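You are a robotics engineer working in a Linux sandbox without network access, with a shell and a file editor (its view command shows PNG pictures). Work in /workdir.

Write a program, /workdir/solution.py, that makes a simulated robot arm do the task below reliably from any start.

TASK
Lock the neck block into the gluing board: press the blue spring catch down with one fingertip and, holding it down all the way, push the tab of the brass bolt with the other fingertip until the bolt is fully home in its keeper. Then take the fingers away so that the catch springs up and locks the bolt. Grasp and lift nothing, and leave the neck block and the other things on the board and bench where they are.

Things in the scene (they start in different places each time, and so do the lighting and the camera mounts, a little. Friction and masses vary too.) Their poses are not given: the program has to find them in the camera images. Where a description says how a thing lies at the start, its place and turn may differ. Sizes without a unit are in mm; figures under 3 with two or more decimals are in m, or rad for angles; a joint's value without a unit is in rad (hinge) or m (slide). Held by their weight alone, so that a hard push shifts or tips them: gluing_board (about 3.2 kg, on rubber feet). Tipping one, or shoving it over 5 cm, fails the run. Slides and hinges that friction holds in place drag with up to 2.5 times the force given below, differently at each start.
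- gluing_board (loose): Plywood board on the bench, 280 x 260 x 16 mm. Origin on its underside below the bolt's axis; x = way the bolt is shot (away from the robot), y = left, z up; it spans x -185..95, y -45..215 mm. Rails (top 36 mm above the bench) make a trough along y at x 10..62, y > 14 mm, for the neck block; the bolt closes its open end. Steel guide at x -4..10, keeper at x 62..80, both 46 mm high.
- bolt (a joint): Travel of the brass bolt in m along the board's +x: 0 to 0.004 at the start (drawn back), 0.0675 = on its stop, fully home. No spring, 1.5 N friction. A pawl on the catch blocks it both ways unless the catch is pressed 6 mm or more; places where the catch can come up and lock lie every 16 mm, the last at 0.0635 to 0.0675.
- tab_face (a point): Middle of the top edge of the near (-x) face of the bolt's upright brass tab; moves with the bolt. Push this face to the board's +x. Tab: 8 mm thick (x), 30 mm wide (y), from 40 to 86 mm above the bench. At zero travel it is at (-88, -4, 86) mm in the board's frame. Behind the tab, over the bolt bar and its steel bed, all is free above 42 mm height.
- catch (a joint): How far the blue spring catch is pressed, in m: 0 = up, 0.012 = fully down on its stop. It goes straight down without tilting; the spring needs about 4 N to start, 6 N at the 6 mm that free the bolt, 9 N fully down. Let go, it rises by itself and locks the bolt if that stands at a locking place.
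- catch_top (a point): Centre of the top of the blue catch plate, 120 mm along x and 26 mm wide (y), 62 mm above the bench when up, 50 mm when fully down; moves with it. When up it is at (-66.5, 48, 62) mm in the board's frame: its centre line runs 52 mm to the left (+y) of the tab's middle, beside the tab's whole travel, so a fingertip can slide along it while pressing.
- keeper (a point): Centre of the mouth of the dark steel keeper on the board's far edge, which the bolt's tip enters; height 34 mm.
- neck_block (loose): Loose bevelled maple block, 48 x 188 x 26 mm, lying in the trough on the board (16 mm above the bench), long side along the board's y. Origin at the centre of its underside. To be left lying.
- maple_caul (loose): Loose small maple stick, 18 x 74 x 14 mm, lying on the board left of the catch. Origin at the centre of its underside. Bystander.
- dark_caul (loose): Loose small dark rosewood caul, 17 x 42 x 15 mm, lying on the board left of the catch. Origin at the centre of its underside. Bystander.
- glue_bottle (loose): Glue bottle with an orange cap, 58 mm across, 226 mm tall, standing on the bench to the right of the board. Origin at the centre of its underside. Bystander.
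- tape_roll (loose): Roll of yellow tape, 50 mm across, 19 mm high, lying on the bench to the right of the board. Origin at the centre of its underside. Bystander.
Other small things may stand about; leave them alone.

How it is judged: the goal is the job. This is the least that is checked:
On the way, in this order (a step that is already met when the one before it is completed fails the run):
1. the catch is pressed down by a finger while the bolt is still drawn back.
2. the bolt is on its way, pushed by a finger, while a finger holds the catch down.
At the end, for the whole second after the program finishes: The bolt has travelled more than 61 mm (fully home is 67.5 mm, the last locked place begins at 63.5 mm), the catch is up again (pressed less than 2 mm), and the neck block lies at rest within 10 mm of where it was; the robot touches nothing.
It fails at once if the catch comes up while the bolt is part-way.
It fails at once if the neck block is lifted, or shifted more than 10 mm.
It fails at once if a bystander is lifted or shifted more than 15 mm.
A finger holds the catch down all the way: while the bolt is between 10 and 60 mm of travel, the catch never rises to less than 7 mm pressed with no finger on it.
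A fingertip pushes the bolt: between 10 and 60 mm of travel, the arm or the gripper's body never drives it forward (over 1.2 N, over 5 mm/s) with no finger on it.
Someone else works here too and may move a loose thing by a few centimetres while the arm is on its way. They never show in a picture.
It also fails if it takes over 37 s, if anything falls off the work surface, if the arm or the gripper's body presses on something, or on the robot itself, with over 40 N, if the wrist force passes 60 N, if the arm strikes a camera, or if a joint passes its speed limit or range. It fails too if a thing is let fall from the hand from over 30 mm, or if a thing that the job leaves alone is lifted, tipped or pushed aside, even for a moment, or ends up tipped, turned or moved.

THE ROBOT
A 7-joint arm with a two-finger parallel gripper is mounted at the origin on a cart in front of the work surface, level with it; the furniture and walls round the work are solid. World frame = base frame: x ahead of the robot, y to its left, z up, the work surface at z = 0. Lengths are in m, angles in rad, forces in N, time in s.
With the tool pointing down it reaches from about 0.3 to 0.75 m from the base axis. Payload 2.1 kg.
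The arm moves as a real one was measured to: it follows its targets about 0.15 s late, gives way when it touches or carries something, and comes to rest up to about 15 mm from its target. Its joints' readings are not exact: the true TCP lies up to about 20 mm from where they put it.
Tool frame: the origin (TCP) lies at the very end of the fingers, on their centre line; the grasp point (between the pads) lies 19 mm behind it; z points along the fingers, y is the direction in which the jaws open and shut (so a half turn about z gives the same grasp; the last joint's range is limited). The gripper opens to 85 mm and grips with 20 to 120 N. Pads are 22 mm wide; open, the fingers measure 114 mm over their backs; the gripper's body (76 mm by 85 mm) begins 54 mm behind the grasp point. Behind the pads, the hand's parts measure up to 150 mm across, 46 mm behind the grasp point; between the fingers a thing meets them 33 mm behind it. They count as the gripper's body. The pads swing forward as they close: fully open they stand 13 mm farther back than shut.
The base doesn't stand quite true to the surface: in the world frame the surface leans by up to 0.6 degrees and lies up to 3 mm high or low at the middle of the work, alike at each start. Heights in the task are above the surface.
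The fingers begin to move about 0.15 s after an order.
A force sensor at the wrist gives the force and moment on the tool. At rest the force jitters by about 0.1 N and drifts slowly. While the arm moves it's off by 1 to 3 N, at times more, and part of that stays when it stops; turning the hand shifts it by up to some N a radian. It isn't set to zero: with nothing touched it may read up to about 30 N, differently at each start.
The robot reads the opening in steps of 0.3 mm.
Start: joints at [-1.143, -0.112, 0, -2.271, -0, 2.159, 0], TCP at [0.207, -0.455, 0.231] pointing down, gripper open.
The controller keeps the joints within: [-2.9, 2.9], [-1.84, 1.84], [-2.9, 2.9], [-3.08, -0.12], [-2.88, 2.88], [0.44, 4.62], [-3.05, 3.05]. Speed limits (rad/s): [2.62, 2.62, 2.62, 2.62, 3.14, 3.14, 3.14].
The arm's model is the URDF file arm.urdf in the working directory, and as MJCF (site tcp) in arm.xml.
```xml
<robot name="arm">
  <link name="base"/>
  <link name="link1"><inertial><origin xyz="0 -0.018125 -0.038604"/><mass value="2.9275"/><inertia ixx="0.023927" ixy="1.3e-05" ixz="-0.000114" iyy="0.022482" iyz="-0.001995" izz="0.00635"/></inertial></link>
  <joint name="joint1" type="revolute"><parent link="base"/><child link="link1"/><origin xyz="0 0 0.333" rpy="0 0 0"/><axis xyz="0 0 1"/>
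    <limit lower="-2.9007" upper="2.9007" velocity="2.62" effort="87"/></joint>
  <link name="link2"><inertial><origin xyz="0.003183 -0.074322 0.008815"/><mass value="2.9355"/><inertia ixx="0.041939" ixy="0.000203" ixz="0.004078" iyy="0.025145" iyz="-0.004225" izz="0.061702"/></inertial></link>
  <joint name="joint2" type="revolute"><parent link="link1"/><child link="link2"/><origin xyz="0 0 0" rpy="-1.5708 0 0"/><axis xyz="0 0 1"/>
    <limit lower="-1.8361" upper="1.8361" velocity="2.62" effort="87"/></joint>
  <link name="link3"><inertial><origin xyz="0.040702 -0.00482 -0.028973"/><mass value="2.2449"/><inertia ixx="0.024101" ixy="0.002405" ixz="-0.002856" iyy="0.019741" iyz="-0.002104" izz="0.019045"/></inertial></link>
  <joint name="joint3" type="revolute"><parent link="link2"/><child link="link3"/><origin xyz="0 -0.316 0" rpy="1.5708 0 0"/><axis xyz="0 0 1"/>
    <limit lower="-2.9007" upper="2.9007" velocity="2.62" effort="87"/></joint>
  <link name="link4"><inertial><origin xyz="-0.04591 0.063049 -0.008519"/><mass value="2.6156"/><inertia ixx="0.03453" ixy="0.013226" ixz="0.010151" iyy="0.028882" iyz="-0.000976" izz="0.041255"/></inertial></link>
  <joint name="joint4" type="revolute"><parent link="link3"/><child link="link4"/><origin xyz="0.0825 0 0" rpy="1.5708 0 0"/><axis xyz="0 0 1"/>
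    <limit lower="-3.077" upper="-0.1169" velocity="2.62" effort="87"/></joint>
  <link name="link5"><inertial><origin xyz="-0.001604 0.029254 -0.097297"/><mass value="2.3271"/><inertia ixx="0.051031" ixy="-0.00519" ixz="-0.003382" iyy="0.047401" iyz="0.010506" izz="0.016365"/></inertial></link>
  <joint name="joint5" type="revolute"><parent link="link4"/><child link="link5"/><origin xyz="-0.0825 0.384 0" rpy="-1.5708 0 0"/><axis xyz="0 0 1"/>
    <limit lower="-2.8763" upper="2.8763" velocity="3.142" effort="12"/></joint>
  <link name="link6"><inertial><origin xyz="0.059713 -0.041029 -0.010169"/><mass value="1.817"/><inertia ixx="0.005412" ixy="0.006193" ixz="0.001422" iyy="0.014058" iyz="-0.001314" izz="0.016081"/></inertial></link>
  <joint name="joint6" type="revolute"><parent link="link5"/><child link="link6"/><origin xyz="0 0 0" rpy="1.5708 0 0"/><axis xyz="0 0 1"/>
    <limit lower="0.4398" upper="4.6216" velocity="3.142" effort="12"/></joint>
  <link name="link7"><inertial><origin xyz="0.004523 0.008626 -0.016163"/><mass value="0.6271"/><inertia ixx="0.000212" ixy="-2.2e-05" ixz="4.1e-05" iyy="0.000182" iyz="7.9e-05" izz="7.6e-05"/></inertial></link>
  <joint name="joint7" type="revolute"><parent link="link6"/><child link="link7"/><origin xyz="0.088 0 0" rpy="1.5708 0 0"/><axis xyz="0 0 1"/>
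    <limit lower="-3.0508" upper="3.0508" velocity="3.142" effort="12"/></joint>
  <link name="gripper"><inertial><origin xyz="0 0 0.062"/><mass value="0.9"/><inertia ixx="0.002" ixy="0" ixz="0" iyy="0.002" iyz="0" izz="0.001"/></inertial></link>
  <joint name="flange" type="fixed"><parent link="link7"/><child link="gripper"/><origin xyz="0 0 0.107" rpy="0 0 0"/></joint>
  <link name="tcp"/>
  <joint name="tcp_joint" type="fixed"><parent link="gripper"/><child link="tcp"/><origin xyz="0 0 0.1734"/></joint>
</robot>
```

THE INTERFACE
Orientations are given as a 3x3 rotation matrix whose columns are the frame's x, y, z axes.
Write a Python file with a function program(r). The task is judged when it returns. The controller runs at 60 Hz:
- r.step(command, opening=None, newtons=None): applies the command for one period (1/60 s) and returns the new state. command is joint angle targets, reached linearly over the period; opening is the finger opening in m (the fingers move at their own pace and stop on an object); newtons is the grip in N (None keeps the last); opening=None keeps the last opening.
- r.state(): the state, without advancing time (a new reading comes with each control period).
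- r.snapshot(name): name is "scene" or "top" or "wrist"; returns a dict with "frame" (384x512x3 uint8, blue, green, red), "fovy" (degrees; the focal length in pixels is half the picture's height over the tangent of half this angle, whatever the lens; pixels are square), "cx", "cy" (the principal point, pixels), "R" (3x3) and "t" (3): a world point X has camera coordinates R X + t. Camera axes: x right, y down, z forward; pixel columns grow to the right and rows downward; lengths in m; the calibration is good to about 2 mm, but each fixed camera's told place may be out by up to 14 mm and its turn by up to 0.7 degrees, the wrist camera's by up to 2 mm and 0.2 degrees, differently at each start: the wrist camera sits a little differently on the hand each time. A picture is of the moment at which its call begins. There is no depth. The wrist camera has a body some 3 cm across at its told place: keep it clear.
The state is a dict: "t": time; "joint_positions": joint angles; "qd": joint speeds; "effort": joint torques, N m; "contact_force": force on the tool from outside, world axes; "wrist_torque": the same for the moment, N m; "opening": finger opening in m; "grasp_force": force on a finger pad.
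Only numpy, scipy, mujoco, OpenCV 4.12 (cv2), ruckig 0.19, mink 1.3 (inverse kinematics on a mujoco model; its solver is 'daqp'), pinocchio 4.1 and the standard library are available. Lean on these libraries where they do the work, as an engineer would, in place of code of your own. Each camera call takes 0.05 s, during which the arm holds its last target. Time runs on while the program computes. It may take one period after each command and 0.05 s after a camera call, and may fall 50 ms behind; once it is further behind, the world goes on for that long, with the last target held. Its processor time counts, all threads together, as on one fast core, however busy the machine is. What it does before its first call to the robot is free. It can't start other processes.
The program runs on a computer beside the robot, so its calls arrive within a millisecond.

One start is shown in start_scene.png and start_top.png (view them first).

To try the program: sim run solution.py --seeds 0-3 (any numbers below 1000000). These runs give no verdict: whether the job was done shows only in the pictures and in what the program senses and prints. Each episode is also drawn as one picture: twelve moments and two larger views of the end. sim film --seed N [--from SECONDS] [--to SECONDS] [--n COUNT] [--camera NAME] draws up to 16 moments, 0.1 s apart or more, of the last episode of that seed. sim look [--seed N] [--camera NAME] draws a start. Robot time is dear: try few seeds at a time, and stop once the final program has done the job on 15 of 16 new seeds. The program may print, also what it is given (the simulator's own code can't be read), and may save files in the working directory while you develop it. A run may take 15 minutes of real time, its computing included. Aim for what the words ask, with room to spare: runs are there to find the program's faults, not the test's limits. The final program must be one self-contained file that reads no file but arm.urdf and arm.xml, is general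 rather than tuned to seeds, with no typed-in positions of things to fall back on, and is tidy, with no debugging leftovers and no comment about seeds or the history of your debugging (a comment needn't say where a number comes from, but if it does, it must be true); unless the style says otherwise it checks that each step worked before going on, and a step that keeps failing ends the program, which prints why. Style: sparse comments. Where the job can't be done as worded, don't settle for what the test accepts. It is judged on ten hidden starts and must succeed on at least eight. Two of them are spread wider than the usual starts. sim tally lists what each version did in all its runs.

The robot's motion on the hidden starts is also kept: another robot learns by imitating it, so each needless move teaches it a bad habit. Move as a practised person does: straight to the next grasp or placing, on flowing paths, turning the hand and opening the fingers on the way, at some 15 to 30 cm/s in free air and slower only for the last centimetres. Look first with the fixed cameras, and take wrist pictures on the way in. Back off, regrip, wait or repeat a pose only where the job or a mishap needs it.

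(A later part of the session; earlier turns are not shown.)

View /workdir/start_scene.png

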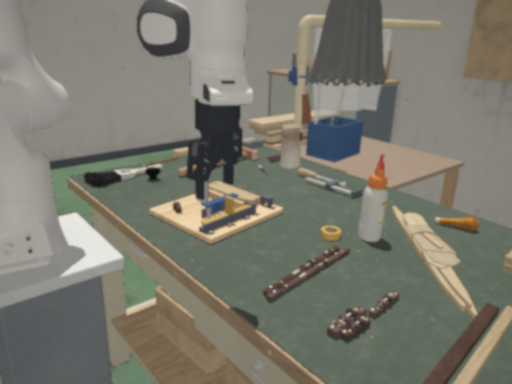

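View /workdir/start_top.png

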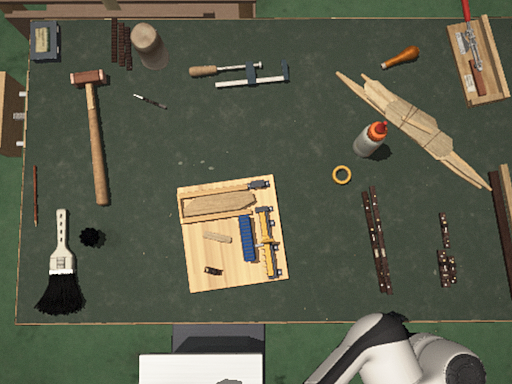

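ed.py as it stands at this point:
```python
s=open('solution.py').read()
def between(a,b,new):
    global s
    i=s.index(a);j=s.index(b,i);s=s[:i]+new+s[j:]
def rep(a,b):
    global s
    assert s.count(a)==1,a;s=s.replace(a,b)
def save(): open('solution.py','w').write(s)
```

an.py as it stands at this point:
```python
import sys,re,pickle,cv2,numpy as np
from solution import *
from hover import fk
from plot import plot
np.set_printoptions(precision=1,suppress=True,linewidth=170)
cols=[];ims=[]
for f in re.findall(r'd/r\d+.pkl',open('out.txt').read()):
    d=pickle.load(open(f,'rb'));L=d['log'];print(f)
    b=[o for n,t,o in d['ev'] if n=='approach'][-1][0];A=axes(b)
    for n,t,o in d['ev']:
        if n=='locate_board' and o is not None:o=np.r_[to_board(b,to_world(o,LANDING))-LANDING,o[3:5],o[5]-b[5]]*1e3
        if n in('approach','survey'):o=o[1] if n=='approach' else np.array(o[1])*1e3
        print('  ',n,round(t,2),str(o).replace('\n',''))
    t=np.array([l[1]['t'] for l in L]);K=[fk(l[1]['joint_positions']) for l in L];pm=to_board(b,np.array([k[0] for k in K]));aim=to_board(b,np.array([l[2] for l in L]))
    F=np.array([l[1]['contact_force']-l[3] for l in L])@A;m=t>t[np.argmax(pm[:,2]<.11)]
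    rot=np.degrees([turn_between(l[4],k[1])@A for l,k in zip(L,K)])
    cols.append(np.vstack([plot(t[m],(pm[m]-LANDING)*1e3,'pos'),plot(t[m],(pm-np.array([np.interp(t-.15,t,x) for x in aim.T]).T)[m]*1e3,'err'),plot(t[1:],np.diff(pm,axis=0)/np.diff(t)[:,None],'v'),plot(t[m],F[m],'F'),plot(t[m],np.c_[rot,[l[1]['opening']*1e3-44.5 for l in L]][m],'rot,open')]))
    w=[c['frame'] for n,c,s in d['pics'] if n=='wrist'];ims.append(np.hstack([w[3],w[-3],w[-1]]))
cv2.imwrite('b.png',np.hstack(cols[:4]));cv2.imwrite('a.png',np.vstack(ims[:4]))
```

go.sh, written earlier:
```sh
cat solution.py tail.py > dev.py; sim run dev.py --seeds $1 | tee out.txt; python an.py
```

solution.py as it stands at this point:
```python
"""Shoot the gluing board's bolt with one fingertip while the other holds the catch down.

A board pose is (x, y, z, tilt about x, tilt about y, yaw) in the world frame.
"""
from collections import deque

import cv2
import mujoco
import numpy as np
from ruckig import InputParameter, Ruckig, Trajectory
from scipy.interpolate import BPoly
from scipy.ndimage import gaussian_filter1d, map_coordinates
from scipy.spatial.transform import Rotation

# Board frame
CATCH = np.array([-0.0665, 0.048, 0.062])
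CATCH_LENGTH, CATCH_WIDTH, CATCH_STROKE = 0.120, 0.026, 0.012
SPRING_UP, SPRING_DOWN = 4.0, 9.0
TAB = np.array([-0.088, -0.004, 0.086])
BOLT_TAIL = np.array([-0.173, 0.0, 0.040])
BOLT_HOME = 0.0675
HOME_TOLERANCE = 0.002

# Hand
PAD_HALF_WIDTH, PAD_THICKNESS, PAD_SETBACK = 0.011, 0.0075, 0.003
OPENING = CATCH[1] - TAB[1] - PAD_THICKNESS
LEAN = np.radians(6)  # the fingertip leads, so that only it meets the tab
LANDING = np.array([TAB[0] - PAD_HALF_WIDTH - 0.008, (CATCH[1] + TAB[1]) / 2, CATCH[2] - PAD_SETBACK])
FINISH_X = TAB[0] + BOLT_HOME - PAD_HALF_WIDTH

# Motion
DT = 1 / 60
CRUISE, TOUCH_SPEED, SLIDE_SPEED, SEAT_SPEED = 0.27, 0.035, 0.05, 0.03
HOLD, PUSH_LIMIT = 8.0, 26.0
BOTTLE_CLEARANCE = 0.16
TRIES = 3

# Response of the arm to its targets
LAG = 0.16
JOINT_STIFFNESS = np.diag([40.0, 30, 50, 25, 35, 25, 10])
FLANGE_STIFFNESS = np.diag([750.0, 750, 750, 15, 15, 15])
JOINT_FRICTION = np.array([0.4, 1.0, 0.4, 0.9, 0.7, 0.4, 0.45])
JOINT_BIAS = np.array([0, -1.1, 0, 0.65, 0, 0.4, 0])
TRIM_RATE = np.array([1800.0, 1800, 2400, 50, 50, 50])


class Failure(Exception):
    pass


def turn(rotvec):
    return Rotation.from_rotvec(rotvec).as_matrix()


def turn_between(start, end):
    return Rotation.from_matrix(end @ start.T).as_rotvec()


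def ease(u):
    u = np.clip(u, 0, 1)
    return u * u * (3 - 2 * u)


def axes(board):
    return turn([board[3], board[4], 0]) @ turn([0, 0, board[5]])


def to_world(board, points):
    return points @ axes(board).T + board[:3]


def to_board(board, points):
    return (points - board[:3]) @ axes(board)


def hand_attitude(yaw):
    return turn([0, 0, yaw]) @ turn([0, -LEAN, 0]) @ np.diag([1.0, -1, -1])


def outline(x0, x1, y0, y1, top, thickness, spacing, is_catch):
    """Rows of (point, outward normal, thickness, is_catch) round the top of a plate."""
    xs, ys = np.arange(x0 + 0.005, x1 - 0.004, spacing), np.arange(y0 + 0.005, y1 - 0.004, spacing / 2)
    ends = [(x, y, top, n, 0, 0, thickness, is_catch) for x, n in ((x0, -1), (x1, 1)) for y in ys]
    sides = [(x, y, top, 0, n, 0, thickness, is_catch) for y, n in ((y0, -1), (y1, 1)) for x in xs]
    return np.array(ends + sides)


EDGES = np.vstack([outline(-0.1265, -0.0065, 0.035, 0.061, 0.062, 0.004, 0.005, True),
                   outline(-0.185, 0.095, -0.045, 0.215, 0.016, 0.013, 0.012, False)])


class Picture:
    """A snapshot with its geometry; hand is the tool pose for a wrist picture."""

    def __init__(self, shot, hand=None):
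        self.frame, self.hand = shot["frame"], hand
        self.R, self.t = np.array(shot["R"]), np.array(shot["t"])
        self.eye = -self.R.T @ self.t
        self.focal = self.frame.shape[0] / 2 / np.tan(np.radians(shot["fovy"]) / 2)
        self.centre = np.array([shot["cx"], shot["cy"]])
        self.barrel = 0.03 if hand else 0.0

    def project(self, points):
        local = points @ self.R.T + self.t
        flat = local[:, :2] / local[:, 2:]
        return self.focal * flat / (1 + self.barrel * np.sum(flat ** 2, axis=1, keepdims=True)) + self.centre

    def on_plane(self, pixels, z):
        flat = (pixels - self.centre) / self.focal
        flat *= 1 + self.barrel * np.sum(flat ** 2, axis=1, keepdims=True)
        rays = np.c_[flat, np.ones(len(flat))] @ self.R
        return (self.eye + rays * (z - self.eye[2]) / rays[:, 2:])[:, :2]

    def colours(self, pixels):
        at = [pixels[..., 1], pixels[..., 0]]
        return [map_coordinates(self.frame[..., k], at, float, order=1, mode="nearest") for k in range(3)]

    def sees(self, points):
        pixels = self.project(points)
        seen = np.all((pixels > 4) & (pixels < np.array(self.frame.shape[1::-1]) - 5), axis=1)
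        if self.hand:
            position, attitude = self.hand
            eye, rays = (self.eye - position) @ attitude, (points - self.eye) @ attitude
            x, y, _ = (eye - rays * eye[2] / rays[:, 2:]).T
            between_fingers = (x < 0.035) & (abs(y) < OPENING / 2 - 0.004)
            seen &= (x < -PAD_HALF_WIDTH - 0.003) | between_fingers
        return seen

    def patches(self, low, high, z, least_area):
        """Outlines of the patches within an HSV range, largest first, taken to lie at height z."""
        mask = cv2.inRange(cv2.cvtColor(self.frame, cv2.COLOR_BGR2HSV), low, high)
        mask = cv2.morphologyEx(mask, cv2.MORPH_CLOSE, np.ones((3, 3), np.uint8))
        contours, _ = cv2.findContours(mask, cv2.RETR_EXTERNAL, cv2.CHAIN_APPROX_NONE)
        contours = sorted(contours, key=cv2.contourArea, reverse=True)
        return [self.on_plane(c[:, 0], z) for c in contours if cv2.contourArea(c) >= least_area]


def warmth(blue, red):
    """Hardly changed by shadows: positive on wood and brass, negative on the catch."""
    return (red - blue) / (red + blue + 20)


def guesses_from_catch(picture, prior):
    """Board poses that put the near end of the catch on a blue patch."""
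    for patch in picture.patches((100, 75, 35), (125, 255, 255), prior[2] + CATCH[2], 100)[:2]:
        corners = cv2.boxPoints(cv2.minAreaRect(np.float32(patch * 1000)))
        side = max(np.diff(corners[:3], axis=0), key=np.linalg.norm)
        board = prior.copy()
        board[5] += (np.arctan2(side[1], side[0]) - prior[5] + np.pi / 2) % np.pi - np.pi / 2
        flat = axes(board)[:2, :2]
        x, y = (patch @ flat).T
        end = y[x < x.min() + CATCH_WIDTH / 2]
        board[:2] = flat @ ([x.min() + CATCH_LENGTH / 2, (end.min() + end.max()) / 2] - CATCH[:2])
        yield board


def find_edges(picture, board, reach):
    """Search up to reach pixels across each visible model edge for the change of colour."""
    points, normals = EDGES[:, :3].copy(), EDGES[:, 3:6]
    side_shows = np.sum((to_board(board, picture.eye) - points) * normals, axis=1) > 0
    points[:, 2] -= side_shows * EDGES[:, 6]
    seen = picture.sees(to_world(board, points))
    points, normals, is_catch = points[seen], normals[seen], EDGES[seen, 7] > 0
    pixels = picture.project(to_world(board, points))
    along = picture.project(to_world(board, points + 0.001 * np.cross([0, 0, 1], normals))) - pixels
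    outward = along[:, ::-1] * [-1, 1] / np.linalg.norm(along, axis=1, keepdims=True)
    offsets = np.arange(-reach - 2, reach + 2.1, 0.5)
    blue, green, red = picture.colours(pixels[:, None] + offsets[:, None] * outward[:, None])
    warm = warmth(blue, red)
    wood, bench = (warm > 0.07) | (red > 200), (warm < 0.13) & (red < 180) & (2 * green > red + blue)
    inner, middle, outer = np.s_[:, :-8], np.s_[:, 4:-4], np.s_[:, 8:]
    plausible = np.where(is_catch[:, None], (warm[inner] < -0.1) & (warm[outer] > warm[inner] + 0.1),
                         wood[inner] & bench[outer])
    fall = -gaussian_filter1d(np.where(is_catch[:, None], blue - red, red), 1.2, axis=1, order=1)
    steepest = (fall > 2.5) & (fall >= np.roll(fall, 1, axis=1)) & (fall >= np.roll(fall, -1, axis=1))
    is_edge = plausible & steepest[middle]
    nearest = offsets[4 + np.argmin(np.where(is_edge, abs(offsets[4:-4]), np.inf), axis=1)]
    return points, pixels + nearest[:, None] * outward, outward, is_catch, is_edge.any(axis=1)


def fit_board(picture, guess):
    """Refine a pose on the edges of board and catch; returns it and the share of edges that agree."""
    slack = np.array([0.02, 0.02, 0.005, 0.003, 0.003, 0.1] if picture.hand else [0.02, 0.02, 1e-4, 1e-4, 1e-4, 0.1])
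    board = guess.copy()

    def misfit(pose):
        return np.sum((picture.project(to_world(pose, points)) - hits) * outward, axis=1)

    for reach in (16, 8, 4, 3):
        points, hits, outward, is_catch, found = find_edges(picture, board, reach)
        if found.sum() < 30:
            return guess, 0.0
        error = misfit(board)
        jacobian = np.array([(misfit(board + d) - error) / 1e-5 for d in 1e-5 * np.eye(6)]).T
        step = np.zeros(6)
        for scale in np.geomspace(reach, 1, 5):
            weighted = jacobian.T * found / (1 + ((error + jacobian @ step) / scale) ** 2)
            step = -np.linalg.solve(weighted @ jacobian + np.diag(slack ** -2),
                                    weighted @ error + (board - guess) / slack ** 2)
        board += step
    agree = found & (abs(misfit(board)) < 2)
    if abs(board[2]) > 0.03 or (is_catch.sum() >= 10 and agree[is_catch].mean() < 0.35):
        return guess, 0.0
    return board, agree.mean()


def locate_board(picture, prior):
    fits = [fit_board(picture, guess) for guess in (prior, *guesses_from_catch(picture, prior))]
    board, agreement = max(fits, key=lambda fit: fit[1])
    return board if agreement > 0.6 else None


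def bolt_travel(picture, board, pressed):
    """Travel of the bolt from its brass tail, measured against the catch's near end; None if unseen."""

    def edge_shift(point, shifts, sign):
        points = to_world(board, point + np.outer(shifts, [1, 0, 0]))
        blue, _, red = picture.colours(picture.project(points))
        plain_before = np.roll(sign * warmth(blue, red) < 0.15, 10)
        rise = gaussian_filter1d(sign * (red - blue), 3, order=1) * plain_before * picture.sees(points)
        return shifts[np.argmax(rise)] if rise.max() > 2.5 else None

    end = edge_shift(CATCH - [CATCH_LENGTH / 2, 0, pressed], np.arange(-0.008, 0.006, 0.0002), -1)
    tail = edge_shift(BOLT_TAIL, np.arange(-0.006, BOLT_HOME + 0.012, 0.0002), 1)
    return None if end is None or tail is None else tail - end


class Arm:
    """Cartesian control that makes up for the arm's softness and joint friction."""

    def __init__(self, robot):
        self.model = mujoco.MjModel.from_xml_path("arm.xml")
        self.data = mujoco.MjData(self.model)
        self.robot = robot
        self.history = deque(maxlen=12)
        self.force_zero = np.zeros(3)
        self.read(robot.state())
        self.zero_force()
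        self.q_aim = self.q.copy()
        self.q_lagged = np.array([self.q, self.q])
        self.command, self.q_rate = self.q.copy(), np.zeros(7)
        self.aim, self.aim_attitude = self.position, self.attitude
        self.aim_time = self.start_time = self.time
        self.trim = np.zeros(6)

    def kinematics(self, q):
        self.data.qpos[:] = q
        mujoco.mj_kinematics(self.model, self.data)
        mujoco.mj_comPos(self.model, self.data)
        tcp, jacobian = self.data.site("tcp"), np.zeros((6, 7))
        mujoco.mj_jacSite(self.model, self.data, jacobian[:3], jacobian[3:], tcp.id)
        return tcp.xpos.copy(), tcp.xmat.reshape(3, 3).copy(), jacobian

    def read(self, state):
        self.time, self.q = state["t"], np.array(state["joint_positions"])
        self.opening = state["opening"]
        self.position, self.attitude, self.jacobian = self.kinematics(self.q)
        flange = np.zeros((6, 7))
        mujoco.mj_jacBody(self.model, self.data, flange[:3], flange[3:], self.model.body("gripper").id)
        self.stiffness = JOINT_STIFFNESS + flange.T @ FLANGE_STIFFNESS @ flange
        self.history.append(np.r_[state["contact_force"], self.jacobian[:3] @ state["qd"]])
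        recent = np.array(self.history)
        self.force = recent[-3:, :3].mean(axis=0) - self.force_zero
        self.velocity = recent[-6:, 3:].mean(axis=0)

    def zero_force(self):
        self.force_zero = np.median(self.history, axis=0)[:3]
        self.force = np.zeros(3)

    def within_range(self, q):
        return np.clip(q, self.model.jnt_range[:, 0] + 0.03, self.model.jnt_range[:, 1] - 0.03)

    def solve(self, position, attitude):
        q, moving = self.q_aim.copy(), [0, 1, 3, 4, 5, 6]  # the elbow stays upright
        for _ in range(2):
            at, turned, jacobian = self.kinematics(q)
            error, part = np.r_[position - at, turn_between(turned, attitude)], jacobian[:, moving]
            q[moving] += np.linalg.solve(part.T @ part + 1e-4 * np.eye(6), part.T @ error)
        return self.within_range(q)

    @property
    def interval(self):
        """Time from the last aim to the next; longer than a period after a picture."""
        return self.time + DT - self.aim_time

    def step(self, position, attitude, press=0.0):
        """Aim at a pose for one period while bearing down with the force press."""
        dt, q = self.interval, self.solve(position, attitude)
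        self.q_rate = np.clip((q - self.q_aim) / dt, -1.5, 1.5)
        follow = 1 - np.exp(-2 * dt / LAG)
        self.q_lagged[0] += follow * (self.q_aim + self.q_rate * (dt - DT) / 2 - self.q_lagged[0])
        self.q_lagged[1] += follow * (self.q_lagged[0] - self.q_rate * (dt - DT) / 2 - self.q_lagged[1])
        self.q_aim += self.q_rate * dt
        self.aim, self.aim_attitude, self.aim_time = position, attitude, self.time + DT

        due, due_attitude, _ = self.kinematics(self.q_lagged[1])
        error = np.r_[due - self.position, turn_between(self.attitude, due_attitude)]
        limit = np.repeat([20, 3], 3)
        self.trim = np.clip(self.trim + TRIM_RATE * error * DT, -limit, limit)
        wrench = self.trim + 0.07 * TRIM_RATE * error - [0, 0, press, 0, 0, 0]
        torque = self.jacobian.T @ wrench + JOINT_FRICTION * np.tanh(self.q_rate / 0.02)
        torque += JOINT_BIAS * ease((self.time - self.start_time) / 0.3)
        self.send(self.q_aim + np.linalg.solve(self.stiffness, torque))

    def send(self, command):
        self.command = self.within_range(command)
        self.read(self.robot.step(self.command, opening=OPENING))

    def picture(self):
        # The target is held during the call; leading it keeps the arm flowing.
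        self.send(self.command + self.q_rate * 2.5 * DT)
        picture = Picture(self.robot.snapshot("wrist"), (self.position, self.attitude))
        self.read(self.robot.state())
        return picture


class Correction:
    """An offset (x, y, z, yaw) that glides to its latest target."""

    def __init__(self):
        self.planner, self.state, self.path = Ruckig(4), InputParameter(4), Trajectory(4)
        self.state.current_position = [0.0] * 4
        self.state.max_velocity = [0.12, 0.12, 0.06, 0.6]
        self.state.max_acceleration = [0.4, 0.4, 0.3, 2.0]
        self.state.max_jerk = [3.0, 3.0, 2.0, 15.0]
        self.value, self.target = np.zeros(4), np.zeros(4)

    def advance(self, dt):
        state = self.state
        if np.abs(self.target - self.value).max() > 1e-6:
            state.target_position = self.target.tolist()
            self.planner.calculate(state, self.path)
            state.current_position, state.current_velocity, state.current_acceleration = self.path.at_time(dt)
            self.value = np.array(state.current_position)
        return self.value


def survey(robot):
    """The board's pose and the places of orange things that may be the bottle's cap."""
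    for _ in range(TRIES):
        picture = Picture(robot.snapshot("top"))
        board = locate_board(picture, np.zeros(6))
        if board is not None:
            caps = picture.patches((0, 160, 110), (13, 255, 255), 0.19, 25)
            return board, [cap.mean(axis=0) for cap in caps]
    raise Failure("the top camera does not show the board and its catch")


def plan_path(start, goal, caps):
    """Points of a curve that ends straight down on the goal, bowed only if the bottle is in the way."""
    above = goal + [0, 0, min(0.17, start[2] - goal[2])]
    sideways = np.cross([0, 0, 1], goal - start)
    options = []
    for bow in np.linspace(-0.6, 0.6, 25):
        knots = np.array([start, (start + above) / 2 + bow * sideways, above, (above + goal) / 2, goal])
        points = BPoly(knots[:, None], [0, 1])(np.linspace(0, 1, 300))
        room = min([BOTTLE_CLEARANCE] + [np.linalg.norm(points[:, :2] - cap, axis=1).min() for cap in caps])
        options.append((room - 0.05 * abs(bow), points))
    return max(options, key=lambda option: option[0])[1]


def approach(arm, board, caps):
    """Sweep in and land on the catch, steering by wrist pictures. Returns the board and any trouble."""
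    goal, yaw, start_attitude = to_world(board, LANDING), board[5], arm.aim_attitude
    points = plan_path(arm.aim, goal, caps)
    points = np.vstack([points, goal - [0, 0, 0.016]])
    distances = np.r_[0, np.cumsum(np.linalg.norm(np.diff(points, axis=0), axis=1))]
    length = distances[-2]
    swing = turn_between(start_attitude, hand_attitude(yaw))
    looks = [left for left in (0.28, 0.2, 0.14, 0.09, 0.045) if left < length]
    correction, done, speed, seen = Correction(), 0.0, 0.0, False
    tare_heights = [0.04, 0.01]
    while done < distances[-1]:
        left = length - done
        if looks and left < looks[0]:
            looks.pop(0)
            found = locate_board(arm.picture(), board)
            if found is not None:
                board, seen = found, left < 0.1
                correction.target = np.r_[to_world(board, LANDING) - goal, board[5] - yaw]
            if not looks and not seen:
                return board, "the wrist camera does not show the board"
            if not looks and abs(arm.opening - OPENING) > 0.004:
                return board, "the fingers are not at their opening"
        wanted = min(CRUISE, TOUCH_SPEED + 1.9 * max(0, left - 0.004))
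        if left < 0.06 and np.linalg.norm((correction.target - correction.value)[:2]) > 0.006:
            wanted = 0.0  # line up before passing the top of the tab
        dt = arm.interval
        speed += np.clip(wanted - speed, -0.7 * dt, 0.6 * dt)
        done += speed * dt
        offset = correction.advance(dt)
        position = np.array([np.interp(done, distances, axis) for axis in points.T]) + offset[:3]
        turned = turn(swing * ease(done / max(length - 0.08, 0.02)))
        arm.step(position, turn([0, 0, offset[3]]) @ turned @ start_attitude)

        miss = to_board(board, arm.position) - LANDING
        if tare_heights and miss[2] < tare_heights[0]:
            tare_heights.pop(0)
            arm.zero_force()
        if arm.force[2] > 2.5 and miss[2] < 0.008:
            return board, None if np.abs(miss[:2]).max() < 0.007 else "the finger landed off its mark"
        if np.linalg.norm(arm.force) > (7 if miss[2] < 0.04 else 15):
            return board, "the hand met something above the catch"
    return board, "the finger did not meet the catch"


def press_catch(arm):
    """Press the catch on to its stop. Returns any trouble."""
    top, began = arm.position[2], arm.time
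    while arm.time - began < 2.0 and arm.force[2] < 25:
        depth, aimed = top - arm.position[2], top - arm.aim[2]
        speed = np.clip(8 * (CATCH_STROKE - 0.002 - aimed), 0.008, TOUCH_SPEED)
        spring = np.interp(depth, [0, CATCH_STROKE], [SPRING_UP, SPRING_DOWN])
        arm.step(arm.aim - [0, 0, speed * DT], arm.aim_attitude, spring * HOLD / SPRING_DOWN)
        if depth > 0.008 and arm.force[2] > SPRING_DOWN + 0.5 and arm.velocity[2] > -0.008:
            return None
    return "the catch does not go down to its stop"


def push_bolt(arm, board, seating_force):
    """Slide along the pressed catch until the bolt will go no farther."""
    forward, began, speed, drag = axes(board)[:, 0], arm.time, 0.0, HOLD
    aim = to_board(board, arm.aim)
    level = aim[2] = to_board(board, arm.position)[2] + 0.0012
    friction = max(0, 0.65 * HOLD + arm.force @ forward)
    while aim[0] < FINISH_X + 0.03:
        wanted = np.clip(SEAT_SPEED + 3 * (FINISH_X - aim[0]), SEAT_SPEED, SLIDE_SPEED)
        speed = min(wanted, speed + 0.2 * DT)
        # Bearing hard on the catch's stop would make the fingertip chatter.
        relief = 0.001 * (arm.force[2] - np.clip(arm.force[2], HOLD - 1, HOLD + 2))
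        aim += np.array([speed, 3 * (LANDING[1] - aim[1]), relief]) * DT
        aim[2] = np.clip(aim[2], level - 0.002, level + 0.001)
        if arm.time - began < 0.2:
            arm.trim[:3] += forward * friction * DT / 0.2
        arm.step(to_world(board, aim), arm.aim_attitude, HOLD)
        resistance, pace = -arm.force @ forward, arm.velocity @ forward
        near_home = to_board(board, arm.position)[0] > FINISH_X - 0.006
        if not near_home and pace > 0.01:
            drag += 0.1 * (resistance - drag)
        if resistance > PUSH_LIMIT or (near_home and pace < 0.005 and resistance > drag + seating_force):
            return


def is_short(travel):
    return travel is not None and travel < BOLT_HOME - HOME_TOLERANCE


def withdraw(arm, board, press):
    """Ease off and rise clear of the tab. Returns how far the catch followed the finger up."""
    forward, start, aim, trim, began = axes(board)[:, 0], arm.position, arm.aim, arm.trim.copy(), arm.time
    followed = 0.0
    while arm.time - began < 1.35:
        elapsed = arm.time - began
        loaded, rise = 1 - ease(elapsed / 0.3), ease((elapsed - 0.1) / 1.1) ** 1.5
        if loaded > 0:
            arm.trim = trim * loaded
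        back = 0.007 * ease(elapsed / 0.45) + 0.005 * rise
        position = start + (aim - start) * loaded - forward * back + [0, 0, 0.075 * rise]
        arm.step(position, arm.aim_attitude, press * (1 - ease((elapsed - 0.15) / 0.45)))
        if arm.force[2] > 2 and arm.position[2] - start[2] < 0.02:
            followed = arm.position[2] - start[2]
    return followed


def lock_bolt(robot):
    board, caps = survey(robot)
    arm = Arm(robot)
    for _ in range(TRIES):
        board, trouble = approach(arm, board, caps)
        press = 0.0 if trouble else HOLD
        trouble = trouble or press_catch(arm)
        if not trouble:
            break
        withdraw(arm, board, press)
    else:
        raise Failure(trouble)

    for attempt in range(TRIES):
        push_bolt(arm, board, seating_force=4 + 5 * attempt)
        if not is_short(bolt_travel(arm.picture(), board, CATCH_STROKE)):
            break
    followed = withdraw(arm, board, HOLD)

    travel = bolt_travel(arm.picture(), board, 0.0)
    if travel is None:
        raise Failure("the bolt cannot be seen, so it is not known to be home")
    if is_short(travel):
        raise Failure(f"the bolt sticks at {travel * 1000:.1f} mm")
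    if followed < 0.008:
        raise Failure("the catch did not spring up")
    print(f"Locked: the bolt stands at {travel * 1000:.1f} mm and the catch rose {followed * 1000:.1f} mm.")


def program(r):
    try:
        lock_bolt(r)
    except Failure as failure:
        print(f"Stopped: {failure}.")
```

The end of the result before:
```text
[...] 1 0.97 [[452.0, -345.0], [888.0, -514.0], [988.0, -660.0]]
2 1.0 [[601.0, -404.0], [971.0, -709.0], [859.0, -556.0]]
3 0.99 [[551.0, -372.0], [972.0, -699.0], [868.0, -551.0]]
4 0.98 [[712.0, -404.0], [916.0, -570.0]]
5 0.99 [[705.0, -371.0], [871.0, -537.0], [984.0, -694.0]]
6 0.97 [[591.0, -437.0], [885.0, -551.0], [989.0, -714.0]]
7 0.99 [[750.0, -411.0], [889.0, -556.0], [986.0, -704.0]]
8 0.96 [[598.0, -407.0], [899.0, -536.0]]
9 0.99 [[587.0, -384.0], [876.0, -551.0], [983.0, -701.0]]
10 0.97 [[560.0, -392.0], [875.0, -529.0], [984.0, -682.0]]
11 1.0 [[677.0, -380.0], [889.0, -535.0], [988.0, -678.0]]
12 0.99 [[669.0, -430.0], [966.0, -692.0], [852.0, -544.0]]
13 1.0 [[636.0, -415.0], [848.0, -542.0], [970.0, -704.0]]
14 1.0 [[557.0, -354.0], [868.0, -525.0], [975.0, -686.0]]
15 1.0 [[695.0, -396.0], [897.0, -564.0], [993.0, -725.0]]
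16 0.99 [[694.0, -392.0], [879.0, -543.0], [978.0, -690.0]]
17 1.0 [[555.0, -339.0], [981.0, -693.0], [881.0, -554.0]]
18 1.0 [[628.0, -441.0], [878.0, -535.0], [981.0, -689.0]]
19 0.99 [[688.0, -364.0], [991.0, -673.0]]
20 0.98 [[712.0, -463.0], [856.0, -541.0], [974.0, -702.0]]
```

```bash
cd /workdir; python - <<'E'
from ed import *
rep("[-0.173, 0.0","[-0.1725, 0.0");rep("HOME_TOLERANCE = 0.002","HOME_TOLERANCE = 0.0015");rep("0.0075, 0.003","0.0075, 0.002")
between("    looks = [left","        wanted = min(CRUISE",'''    looks = [left for left in (0.28, 0.2, 0.145, 0.1, 0.055, 0.012) if left < length + 0.04]
    correction, done, speed, seen = Correction(), 0.0, 0.0, False
    tare_heights = [0.04, 0.01]
    while done < distances[-1]:
        left = length - done
        if looks and left < looks[0]:
            looks.pop(0)
            found = locate_board(arm.picture(), board)
            if found is not None and looks:
                board, seen = found, left < 0.1
                correction.target = np.r_[to_world(board, LANDING) - goal, board[5] - yaw]
            elif found is not None and np.abs(to_board(found, to_world(board, LANDING)) - LANDING)[:2].max() > 0.006:
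                return found, "the board moved under the fingers"
            if len(looks) == 1 and not seen:
                return board, "the wrist camera does not show the board"
            if not looks and abs(arm.opening - OPENING) > 0.004:
                return board, "the fingers are not at their opening"
''')
rep("if left < 0.06 and np.linalg.norm((correction.target - correction.value)[:2]) > 0.006","if left < 0.055 and np.linalg.norm((correction.target - correction.value)[:2]) > 0.006")
rep('''def push_bolt(arm, board, seating_force):
    """Slide along the pressed catch until the bolt will go no farther."""''','''def push_bolt(arm, board, level, seating_force):
    """Slide along the pressed catch at the height level until the bolt will go no farther."""''')
rep("    level = aim[2] = to_board(board, arm.position)[2] + 0.0012\n","    aim[2] = level\n")
rep("max(0, 0.65 * HOLD + arm.force @ forward)","0.75 * HOLD + arm.force @ forward")
rep("        # Bearing hard on the catch's stop would make the fingertip chatter.\n","")
rep("        if resistance > PUSH_LIMIT or (near_home and pace < 0.005 and resistance > drag + seating_force):\n","        seated = near_home and pace < 0.005 and resistance > drag + seating_force\n        if arm.time - began > 0.4 and (seated or resistance > PUSH_LIMIT):\n")
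rep(' Returns how far the catch followed the finger up."""','"""')
rep("    followed = 0.0\n","")
between("        if arm.force[2] > 2 and","def lock_bolt","\n\n")
between("    for attempt in range(TRIES):","def program",'''    stop = to_board(board, arm.position)[2]
    for attempt in range(TRIES):
        # Just off the catch's stop the fingertip slides smoothly; hard on it, it chatters.
        push_bolt(arm, board, level=stop + 0.0012 - 0.0006 * attempt, seating_force=5 + 5 * attempt)
        if not is_short(bolt_travel(arm.picture(), board, CATCH_STROKE)):
            break
    withdraw(arm, board, HOLD)
    return confirm_locked(arm, board)


''')
rep("def lock_bolt",'''def confirm_locked(arm, board):
    """Returns the bolt's travel once a picture shows it home and the catch up."""
    for _ in range(TRIES):
        picture = arm.picture()
        travel = bolt_travel(picture, board, 0.0)
        fitted, agreement = fit_board(picture, board)
        if travel is None or agreement < 0.5:
            trouble = "the bolt and catch cannot be seen well enough to check them"
        elif is_short(travel):
            trouble = f"the bolt sticks at {travel * 1000:.1f} mm"
        elif to_world(board, CATCH)[2] - to_world(fitted, CATCH)[2] > 0.003:
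            trouble = "the catch did not spring up"
        else:
            return travel
    raise Failure(trouble)


def lock_bolt''')
rep("        lock_bolt(r)\n",'        print(f"Locked: the bolt stands at {lock_bolt(r) * 1000:.1f} mm and the catch is up.")\n')
save()
E
sed -i 's/w\[3\],w\[-3\]/w[-4],w[-3]/' an.py
cat > fault.py <<'E'

_lb=locate_board;_n=[0]
def locate_board(p,prior):
    o=_lb(p,prior);_n[0]+=1
    if o is not None and _n[0]<=NBAD: o=o+np.r_[axes(o)@OFF,0,0,0]
    return o
E
sh go.sh 10,14 | grep -v drawn; cp out.txt o1.txt
(cat solution.py fault.py; echo "NBAD=5;OFF=[.02,-.03,0]"; cat tail.py) > devf.py; sim run devf.py --seeds 21 | tee -a o1.txt
(cat solution.py fault.py; echo "NBAD=6;OFF=[.015,0,0]"; cat tail.py) > devf.py; sim run devf.py --seeds 22 | tee -a o1.txt
cp o1.txt out.txt; python an.py | tail -42
```

View /workdir/b.png

```text
seed 10: ran (8.58 s)
  peaks (forces smoothed over 0.04 s; joint_speed as a share of its limit): {'wrist_N': 23.36, 'joint_speed': 0.35}
  printed:
    Locked: the bolt stands at 67.4 mm and the catch is up.
    d/r1381444.pkl
seed 14: ran (8.85 s)
  peaks (forces smoothed over 0.04 s; joint_speed as a share of its limit): {'wrist_N': 23.9, 'joint_speed': 0.32}
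  printed:
    Locked: the bolt stands at 67.2 mm and the catch is up.
    d/r1144149.pkl
2 run
d/r1381444.pkl
   locate_board 0 [-19.2  10.6  -6.1   0.    0.   -8.9]
   survey 0 [[ 446.2 -334.3] [ 879.  -508.8] [ 976.1 -655.6]]
   locate_board 1.18 [-2.8 -7.5  1.9 -0.5 -0.2  0.1]
   locate_board 1.48 [ 0.4 -4.  -0.1 -0.6 -0.3 -4.6]
   locate_board 1.68 [-0.2 -3.1  2.3 -0.7 -1.6 -6. ]
   locate_board 1.85 [ 0.7 -1.5  1.1 -1.6 -3.9  1.3]
   locate_board 2.1 [-0.   0.   0.  -1.8 -7.5  0. ]
   locate_board 2.6 [-1.5  1.3 -1.2 -3.2 -7.7  3.2]
   approach 2.98 None
   press_catch 3.73 None
   push_bolt 5.63 None
   bolt_travel 5.7 0.06779999999999987
   withdraw 7.07 None
   bolt_travel 7.13 0.06739999999999989
d/r1144149.pkl
   locate_board 0 [ 0.5 25.4 -5.8  0.   0.   6. ]
   survey 0 [[ 714.6 -329.2] [ 877.5 -491.9] [ 987.5 -645.2]]
   locate_board 1.43 None
   locate_board 1.73 [-3.1 26.1 -5.8  0.  -0.  -0.7]
   locate_board 1.93 [-2.  -2.8 -2.  -2.9 -0.4  2.9]
   locate_board 2.12 [-0.4 -1.7 -1.1 -5.5 -2.1  2.5]
   locate_board 2.37 [ 0.  -0.   0.  -7.8 -3.8  0. ]
   locate_board 2.85 [-0.6  1.6  0.6 -8.2 -5.3  0.5]
   approach 3.27 None
   press_catch 3.93 None
   push_bolt 5.9 None
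   bolt_travel 5.97 0.06739999999999988
   withdraw 7.33 None
   bolt_travel 7.4 0.06719999999999988
seed 21: ran (9.68 s)
  peaks (forces smoothed over 0.04 s; joint_speed as a share of its limit): {'wrist_N': 22.19, 'joint_speed': 0.25}
  printed:
    Locked: the bolt stands at 68.0 mm and the catch is up.
    d/r1512254.pkl
seed 21 drawn, picture: /workdir/pics/film_19_21.png
1 run
seed 22: ran (11.05 s)
  peaks (forces smoothed over 0.04 s; joint_speed as a share of its limit): {'wrist_N': 22.95, 'joint_speed': 0.22}
  printed:
    Locked: the bolt stands at 67.6 mm and the catch is up.
    d/r1428816.pkl
seed 22 drawn, picture: /workdir/pics/film_20_22.png
1 run
   locate_board 2.85 [-0.6  1.6  0.6 -8.2 -5.3  0.5]
   approach 3.27 None
   press_catch 3.93 None
   push_bolt 5.9 None
   bolt_travel 5.97 0.06739999999999988
   withdraw 7.33 None
   bolt_travel 7.4 0.06719999999999988
d/r1512254.pkl
   locate_board 0 [ 17.   -6.8  -6.7   0.   -0.  -11.6]
   survey 0 [[ 712.3 -404.5] [1023.6 -658.2] [ 902.8 -513.1]]
   locate_board 1.65 [ 19.5 -37.8   8.2  -0.    0.    2.1]
   locate_board 1.95 [ 21.8 -31.2  -0.9  -1.2  -1.7  -4.5]
   locate_board 2.15 [ 21.3 -31.1  -1.3  -2.2  -2.2  -3.7]
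   locate_board 2.33 [ 20.4 -30.7  -0.7  -3.1  -1.8  -4.6]
   locate_board 2.57 [ 0.   0.  -0.  -3.9 -1.9  0. ]
   locate_board 3.65 [ 0.1  2.7 -1.3 -5.1 -2.6  1.2]
   approach 4.1 None
   press_catch 4.78 None
   push_bolt 6.75 None
   bolt_travel 6.82 0.06799999999999988
   withdraw 8.17 None
   bolt_travel 8.23 0.0679999999999999
d/r1428816.pkl
   locate_board 0 [ 3.   8.4 -5.7  0.   0.  -9.7]
   survey 0 [[ 658.8 -390.3] [ 875.6 -512.1] [1000.2 -670.8]]
   locate_board 1.28 [ 9.6 -4.   0.8 -0.2  0.5  1.9]
   locate_board 1.57 [11.6 -4.2  1.4 -0.9  0.4 -1.7]
   locate_board 1.78 [13.8 -3.4 -0.  -1.4 -1.  -7.6]
   locate_board 1.95 [14.8 -1.6 -0.7 -3.5 -3.  -0.4]
   locate_board 2.2 [14.8  0.3  0.7 -5.4 -3.9  3.1]
   locate_board 2.7 [-0.9  2.1  0.4 -6.8 -4.6  3.7]
   approach 2.7 the board moved under the fingers
   withdraw 4.07 None
   locate_board 4.2 [-0.2 -0.9  0.5 -8.  -4.3 -0.7]
   locate_board 4.55 [ 0.  -0.  -0.  -6.7 -4.4  0. ]
   locate_board 5.05 [-0.5  2.4  0.4 -8.1 -5.7  3.7]
   approach 5.43 None
   press_catch 6.15 None
   push_bolt 8.1 None
   bolt_travel 8.17 0.06779999999999987
   withdraw 9.53 None
   bolt_travel 9.6 0.06759999999999988
```

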